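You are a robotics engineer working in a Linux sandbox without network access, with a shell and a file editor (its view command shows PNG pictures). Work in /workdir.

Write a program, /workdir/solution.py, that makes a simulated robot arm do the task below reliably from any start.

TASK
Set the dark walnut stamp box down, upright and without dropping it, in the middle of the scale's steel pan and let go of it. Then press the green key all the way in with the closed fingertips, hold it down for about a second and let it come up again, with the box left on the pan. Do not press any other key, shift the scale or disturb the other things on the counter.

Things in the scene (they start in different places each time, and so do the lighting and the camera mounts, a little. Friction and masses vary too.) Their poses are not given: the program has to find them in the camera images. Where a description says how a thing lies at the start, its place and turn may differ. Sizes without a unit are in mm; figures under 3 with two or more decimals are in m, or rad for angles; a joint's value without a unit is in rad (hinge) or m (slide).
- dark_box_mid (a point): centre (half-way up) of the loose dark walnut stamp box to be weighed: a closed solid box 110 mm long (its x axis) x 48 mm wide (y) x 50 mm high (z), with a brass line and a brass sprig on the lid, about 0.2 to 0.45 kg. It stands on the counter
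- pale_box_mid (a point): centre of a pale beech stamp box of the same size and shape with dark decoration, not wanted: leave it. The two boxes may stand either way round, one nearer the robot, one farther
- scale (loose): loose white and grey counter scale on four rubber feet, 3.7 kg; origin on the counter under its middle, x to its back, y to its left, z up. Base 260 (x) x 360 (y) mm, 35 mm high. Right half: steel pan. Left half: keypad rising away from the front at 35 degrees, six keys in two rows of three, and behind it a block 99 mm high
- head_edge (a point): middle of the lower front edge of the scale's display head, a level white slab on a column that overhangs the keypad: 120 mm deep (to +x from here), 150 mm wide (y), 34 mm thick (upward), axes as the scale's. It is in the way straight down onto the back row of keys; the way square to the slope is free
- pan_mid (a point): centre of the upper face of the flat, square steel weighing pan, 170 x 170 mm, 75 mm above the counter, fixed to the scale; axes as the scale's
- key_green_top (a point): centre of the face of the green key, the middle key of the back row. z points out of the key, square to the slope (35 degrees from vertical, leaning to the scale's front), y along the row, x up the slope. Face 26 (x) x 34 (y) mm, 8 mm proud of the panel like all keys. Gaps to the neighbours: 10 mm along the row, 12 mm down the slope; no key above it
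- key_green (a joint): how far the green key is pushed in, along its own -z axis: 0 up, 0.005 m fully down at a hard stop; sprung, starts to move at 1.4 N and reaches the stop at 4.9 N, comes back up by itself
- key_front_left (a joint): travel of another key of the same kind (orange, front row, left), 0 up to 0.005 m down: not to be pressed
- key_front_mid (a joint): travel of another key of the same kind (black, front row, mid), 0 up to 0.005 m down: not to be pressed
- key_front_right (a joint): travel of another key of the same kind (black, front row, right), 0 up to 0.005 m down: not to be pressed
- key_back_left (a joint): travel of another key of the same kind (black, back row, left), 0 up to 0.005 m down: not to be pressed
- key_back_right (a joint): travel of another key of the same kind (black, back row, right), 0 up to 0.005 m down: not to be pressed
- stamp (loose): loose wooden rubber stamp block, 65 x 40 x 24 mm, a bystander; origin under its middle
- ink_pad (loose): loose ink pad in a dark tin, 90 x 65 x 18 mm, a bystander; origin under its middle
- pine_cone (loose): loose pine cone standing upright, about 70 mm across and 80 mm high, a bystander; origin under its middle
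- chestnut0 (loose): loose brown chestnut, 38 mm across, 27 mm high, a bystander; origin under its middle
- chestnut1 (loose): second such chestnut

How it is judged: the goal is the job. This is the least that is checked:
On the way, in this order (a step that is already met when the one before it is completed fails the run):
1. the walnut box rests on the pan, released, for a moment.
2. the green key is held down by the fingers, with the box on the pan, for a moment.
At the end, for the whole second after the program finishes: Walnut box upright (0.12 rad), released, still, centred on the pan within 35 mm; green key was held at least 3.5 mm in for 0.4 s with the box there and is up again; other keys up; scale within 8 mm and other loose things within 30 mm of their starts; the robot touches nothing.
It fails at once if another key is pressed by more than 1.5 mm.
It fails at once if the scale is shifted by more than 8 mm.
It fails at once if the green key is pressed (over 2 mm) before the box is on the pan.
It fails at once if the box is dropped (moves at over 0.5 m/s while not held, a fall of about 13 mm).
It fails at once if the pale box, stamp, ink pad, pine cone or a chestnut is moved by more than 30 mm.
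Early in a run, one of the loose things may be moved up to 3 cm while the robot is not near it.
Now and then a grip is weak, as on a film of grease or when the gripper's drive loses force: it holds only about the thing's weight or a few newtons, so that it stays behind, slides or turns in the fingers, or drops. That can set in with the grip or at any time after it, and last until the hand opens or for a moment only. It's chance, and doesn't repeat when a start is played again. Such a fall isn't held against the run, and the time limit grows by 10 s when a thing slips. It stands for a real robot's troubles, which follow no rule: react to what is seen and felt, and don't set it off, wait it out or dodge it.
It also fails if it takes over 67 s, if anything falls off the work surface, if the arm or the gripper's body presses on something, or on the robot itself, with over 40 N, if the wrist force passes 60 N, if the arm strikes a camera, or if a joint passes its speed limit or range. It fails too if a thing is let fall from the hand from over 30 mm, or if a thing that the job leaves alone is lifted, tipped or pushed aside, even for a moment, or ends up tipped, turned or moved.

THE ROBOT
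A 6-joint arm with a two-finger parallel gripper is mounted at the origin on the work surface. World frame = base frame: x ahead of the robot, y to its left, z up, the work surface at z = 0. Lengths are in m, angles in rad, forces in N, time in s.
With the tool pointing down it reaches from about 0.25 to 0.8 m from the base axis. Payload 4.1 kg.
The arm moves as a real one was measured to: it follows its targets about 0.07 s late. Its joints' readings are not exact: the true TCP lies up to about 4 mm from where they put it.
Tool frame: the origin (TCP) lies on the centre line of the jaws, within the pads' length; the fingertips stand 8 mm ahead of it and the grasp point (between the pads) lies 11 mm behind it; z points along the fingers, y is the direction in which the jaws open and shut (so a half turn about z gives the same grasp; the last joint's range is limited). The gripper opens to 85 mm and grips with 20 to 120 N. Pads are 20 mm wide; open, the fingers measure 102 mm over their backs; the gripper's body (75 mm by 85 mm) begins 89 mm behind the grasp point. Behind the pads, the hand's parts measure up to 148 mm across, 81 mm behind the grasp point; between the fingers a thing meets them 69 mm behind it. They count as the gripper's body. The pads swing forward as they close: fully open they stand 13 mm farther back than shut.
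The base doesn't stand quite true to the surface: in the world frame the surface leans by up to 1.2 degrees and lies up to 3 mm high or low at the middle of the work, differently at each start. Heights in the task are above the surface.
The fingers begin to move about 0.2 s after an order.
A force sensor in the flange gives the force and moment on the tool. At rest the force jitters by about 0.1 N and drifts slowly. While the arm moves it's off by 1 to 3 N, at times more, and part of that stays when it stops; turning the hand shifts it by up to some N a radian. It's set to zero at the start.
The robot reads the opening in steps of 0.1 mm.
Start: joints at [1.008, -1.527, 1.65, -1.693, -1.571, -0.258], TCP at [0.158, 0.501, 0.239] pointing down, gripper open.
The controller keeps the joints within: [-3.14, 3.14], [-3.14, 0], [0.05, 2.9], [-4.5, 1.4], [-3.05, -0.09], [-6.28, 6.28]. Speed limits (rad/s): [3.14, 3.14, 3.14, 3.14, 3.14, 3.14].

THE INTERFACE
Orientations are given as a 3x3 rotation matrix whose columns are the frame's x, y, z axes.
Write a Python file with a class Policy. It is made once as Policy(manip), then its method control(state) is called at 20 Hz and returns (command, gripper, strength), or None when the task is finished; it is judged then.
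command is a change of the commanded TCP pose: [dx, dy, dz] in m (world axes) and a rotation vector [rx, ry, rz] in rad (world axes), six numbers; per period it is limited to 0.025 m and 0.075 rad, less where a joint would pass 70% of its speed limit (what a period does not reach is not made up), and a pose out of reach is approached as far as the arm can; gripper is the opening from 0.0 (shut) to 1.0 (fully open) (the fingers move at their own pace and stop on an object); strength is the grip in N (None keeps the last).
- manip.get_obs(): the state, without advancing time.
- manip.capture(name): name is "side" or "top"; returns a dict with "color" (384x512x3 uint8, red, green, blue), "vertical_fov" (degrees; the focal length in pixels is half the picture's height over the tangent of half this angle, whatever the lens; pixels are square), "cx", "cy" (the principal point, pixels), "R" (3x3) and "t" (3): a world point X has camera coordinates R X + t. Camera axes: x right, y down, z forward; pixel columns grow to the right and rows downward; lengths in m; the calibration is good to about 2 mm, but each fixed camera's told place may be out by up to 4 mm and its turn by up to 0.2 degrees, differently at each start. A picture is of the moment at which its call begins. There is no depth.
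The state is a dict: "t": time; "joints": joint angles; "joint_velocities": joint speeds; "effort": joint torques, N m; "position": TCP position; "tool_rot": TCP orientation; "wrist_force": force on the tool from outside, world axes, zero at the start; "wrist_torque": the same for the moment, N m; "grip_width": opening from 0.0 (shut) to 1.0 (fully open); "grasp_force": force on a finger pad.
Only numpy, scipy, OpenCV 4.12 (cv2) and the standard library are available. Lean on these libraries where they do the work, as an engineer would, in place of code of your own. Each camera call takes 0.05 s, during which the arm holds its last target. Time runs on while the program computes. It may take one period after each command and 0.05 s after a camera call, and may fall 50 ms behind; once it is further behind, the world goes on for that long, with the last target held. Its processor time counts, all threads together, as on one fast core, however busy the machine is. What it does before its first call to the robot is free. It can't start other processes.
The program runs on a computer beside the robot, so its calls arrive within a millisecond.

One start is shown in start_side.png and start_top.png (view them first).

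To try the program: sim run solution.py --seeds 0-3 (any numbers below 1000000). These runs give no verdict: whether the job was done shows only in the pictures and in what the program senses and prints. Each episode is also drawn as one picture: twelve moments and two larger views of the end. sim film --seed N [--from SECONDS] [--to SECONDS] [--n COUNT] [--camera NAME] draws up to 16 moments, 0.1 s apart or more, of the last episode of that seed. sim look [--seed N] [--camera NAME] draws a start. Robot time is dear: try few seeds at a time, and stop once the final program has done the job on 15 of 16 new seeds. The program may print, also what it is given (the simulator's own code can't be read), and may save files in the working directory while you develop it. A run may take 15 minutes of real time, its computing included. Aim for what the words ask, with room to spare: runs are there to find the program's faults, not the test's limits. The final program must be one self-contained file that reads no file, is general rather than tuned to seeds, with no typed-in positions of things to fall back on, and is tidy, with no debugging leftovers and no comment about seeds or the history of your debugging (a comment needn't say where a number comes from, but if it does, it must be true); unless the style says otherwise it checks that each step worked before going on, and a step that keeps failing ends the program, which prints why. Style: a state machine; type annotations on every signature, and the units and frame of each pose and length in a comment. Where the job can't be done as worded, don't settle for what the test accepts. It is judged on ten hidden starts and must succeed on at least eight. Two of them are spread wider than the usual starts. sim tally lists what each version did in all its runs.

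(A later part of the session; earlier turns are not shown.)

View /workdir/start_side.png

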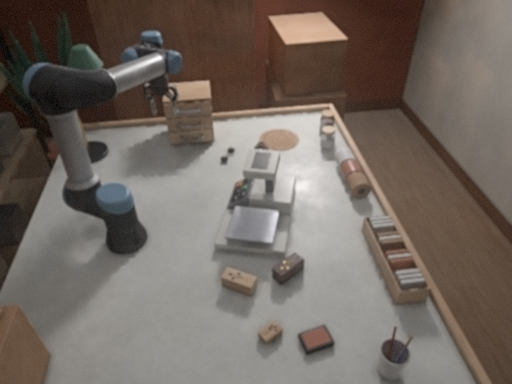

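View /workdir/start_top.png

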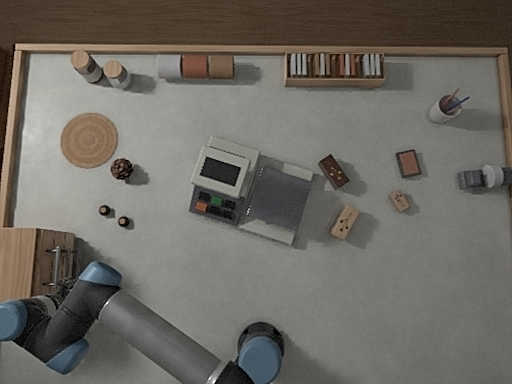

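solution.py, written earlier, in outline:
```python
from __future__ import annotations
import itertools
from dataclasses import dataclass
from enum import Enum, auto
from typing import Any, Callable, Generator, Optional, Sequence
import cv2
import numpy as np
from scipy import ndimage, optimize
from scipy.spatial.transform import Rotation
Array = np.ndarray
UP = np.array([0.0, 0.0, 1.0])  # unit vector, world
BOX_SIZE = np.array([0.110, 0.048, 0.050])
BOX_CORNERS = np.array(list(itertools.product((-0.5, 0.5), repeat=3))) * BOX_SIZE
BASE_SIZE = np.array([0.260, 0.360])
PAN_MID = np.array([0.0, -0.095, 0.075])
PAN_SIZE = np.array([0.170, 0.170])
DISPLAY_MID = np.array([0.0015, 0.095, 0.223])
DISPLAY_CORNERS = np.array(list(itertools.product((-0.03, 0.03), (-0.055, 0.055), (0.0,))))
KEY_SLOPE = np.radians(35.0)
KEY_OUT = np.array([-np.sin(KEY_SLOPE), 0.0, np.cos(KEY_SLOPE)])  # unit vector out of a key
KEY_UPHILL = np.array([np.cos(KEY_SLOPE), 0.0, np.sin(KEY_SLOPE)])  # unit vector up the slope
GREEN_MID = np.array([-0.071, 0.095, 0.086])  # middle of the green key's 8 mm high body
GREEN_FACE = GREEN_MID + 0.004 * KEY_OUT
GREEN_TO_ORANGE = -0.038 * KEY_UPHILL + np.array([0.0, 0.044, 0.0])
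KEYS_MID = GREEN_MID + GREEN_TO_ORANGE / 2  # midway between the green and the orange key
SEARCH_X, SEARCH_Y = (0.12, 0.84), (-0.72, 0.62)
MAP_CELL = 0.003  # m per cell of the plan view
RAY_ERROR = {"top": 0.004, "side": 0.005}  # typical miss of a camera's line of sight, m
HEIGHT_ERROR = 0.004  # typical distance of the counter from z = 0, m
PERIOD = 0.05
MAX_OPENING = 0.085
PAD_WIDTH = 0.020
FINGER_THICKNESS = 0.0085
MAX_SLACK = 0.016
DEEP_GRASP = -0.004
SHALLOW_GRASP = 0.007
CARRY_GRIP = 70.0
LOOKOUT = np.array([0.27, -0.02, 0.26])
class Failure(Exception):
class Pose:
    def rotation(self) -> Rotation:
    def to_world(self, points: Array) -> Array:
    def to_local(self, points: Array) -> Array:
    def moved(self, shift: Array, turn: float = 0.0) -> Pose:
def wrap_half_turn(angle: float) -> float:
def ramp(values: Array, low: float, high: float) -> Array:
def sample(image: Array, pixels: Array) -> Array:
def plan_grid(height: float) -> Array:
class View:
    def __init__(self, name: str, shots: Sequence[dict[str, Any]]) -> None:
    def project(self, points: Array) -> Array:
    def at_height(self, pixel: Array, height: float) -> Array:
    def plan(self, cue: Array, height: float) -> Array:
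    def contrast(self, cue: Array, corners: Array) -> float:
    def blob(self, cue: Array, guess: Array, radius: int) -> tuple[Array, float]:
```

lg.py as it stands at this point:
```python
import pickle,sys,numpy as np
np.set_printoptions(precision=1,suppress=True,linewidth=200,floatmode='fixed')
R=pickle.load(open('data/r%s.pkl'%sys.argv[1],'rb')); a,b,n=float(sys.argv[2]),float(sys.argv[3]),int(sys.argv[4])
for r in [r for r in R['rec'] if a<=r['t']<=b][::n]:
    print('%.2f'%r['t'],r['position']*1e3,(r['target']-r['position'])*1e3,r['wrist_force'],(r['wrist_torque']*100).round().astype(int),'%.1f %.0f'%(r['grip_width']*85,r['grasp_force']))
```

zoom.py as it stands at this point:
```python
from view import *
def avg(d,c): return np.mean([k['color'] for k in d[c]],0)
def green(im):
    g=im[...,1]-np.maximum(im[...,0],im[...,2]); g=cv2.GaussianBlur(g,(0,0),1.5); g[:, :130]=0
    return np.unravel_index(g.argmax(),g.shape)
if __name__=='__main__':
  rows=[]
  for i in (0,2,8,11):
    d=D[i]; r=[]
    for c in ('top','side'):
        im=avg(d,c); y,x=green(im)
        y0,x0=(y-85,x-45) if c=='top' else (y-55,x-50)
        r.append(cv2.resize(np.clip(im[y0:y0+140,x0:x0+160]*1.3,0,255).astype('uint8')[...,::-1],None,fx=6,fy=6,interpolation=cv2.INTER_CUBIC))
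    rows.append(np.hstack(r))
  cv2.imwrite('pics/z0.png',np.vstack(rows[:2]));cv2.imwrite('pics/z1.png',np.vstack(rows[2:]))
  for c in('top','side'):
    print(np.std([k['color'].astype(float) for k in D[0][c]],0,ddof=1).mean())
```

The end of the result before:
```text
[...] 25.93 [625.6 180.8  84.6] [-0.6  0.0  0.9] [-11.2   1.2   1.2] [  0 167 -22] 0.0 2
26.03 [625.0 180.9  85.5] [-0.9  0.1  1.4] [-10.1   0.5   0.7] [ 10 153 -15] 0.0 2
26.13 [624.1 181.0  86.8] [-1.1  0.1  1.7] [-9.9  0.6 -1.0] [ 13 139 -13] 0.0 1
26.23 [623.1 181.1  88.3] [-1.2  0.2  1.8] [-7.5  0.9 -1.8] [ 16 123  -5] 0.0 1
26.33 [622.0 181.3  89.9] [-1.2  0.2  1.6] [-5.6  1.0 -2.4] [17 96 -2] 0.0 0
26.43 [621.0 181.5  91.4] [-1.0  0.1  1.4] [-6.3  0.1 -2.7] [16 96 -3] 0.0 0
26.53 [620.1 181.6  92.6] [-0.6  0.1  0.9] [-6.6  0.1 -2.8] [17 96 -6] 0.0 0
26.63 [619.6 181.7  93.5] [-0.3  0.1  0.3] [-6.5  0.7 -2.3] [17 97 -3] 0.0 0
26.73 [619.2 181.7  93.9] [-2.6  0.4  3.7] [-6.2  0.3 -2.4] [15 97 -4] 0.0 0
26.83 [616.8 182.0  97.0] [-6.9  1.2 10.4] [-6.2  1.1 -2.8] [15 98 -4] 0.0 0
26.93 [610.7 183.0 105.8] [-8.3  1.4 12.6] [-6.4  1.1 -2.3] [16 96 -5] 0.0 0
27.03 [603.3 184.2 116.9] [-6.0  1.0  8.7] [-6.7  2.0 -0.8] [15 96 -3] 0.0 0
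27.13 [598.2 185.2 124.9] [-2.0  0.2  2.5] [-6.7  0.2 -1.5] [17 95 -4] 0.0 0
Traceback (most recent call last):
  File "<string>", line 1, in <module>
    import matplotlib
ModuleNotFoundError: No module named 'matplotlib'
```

```bash
cd /workdir; cat > shots.py <<'E'
import pickle,sys,numpy as np,cv2
from solution import View
rows=[]
for n in sys.argv[2:]:
  R=pickle.load(open('data/r%s.pkl'%n,'rb')); T=np.array([r['t'] for r in R['rec']]); seen=set()
  for t,c,k in R['shots']:
    if (t,c) in seen or c not in sys.argv[1]: continue
    seen.add((t,c)); p=R['rec'][np.argmin(abs(T-t))]['position']; v=View(c,[k]); x,y=v.project(p)
    if p[2]>.25: x,y=v.project(np.array([.55,-.18,.05]))
    s=4 if p[2]<.25 else 2
    M=np.array([[s,0,190-s*x],[0,s,170-s*y]]); im=cv2.warpAffine(k['color'][...,::-1],M,(380,380),flags=cv2.INTER_CUBIC)
    im=cv2.convertScaleAbs(im,alpha=1.3); cv2.putText(im,'%s %s %.1f'%(n,c,t),(4,14),0,.5,(0,255,255)); cv2.circle(im,(190,170),2,(0,0,255),-1); rows.append(im)
while len(rows)%5: rows.append(rows[0]*0)
cv2.imwrite('pics/z0.png',np.vstack([np.hstack(rows[i:i+5]) for i in range(0,len(rows),5)]))
E
python3 shots.py top,side 01319
```

View /workdir/pics/z0.png

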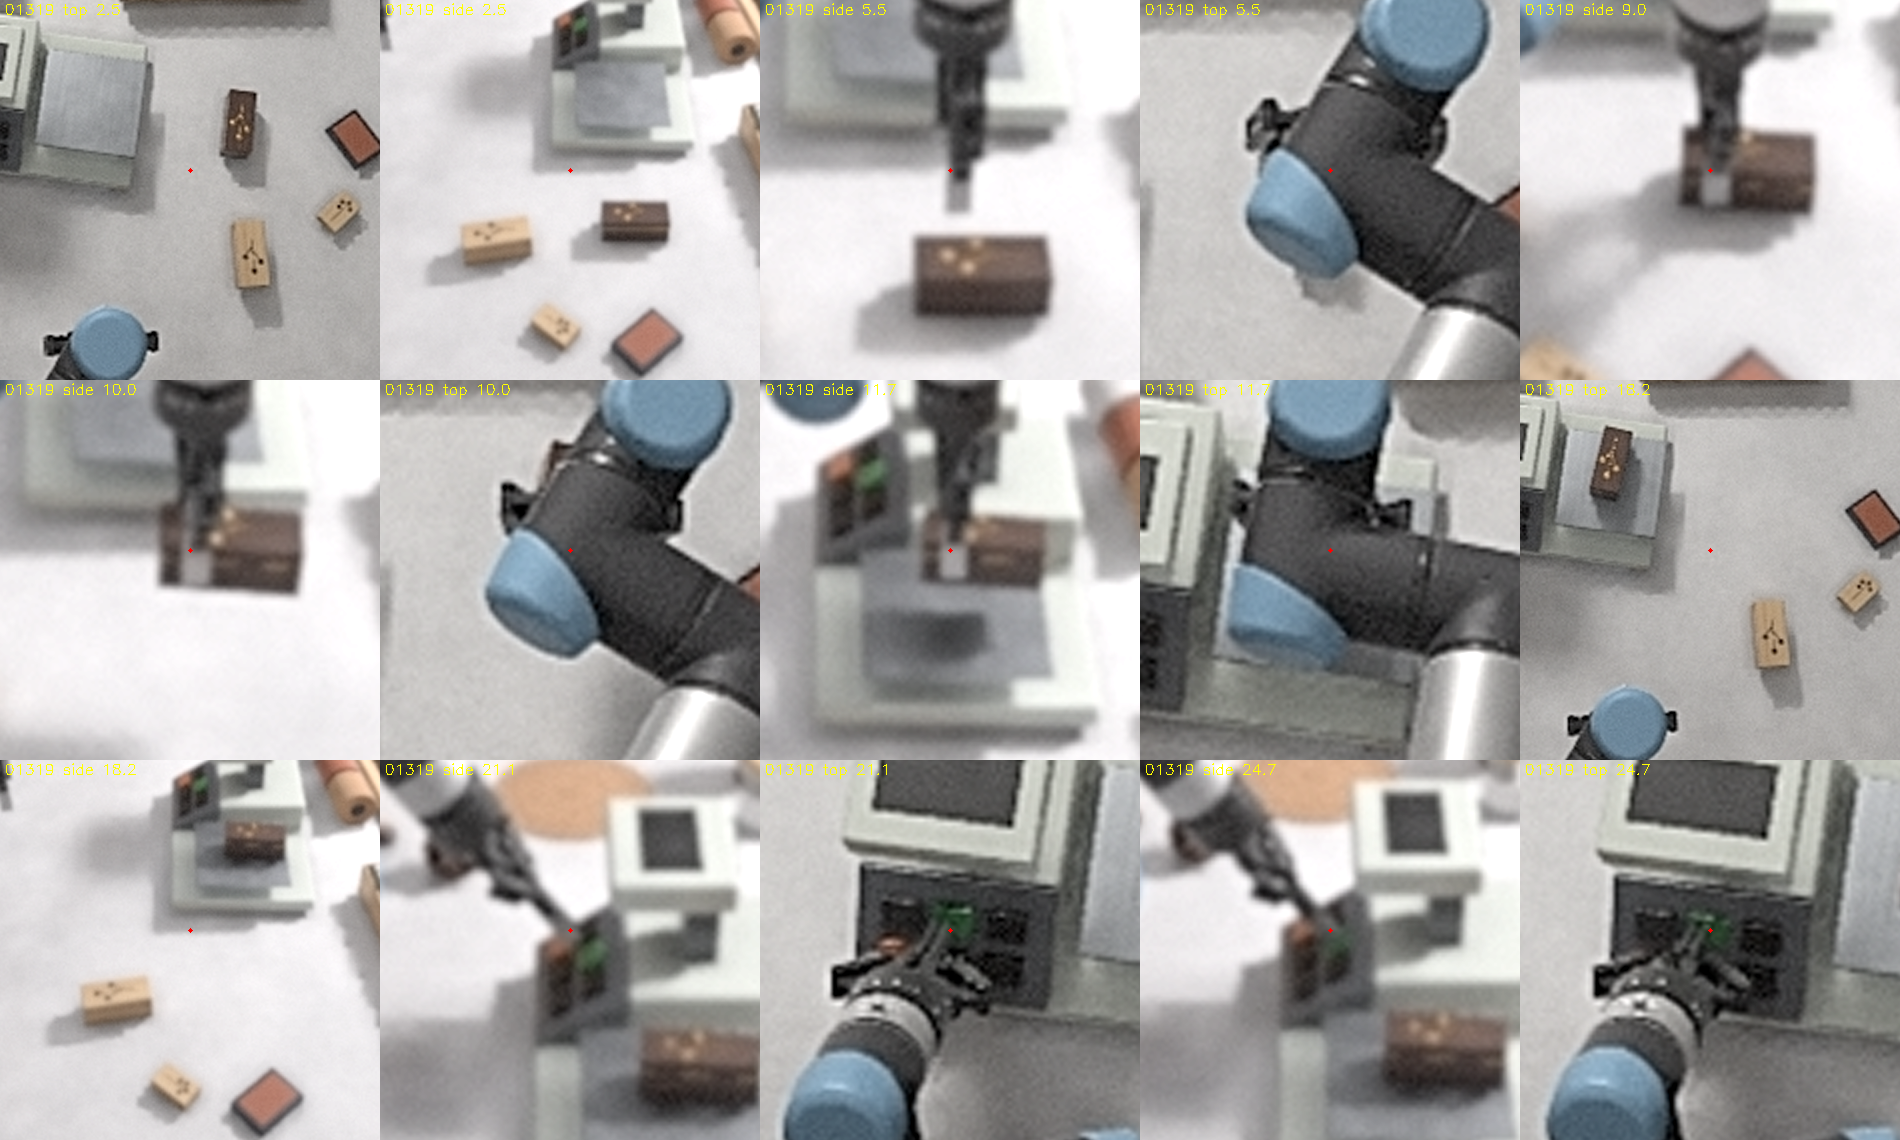

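```bash
cd /workdir; cat > t3.py <<'E'
import pickle
from solution import *
np.set_printoptions(precision=3,suppress=True,linewidth=200)
R=pickle.load(open('data/r01319.pkl','rb'))
for r in R['rec'][::25]:
    print('%.1f'%r['t'],Rotation.from_matrix(r['turn']@r['tool_rot'].T).as_rotvec(),np.arctan2(r['tool_rot'][1,0],r['tool_rot'][0,0]).round(3),r['joints'])
for t,c,k in R['shots']:
    if c=='side' and t<12:
        v=View(c,[k]); r=min(R['rec'],key=lambda r:abs(r['t']-t)); g=np.array([.65,-.286,.025]) if t<9.5 else r['position']+[.02,-.01,0]
        print(t,fit_outline(v,v.dark,BOX_CORNERS,Pose(g,-.2),.03),r['position'])
E
python3 t3.py
```

```text
0.0 [0. 0. 0.] 1.266 [ 1.008 -1.527  1.65  -1.693 -1.571 -0.258]
1.2 [-0.     0.    -0.105] 0.785 [ 0.607 -1.943  1.938 -1.566 -1.571 -0.178]
2.5 [-0. -0.  0.] -0.0 [-0.592 -2.208  2.065 -1.428 -1.571 -0.592]
4.2 [-0.    -0.    -0.012] -0.105 [-0.601 -1.414  1.47  -1.627 -1.571 -0.495]
5.5 [-0.001 -0.001 -0.   ] -0.145 [-0.602 -1.081  1.336 -1.825 -1.571 -0.457]
6.9 [ 0.  0. -0.] -0.145 [-0.602 -1.015  1.453 -2.009 -1.571 -0.457]
8.2 [0. 0. 0.] -0.145 [-0.602 -0.982  1.486 -2.076 -1.571 -0.457]
9.5 [-0.001 -0.002 -0.   ] -0.145 [-0.602 -1.03   1.432 -1.971 -1.571 -0.457]
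11.0 [-0.    -0.001 -0.002] -0.152 [-0.395 -1.141  1.431 -1.859 -1.571 -0.243]
12.4 [-0.    -0.001 -0.   ] -0.158 [-0.23  -1.116  1.471 -1.924 -1.571 -0.072]
13.7 [-0.    -0.001  0.   ] -0.158 [-0.23  -1.108  1.486 -1.948 -1.571 -0.071]
14.9 [ 0. -0. -0.] -0.158 [-0.23  -1.103  1.495 -1.963 -1.571 -0.072]
16.2 [ 0. -0.  0.] -0.158 [-0.23  -1.173  1.284 -1.682 -1.571 -0.071]
17.4 [-0.    -0.     0.016] -0.058 [-0.375 -1.803  1.843 -1.611 -1.571 -0.317]
19.0 [ 0.     0.    -0.018] -0.038 [-0.319 -2.025  1.999 -1.545 -1.571 -0.281]
20.3 [-0.018 -0.112 -0.   ] -0.158 [ 0.134 -1.473  1.749 -2.03  -1.626  0.287]
21.7 [ 0.  0. -0.] -0.158 [ 0.166 -1.305  2.095 -2.947 -1.755  0.269]
23.0 [ 0. -0. -0.] -0.158 [ 0.162 -1.28   2.089 -2.966 -1.752  0.265]
24.2 [ 0. -0. -0.] -0.158 [ 0.159 -1.255  2.082 -2.985 -1.75   0.262]
25.7 [ 0.  0. -0.] -0.158 [ 0.157 -1.245  2.08  -2.993 -1.75   0.261]
26.9 [ 0.    -0.001  0.   ] -0.158 [ 0.167 -1.312  2.097 -2.94  -1.755  0.27 ]
2.55 (Pose(position=array([ 0.637, -0.286,  0.025]), yaw=np.float64(-0.21439092420348604)), np.float64(0.18552830815315247)) [ 0.27 -0.02  0.26]
2.55 (Pose(position=array([ 0.637, -0.286,  0.025]), yaw=np.float64(-0.21371432317173011)), np.float64(0.1852424442768097)) [ 0.27 -0.02  0.26]
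5.525 (Pose(position=array([ 0.66 , -0.297,  0.025]), yaw=np.float64(-0.22168035430200758)), np.float64(0.1900671124458313)) [ 0.636 -0.274  0.134]
5.525 (Pose(position=array([ 0.66 , -0.297,  0.025]), yaw=np.float64(-0.22724514056853778)), np.float64(0.19078926742076874)) [ 0.636 -0.274  0.134]
9.025 (Pose(position=array([ 0.664, -0.286,  0.025]), yaw=np.float64(-0.2628362283025863)), np.float64(0.16668131947517395)) [ 0.636 -0.275  0.018]
9.025 (Pose(position=array([ 0.664, -0.286,  0.025]), yaw=np.float64(-0.2508270664321509)), np.float64(0.16639111936092377)) [ 0.636 -0.275  0.018]
9.975 (Pose(position=array([ 0.667, -0.273,  0.137]), yaw=np.float64(-0.2593891797655842)), np.float64(0.1787937879562378)) [ 0.636 -0.274  0.137]
9.975 (Pose(position=array([ 0.666, -0.273,  0.137]), yaw=np.float64(-0.2587230695405095)), np.float64(0.1787109225988388)) [ 0.636 -0.274  0.137]
11.675 (Pose(position=array([ 0.696, -0.024,  0.137]), yaw=np.float64(-0.3133837394399217)), np.float64(0.12934578955173492)) [ 0.667 -0.018  0.137]
11.675 (Pose(position=array([ 0.696, -0.024,  0.137]), yaw=np.float64(-0.3127133225939288)), np.float64(0.13037851452827454)) [ 0.667 -0.018  0.137]
```

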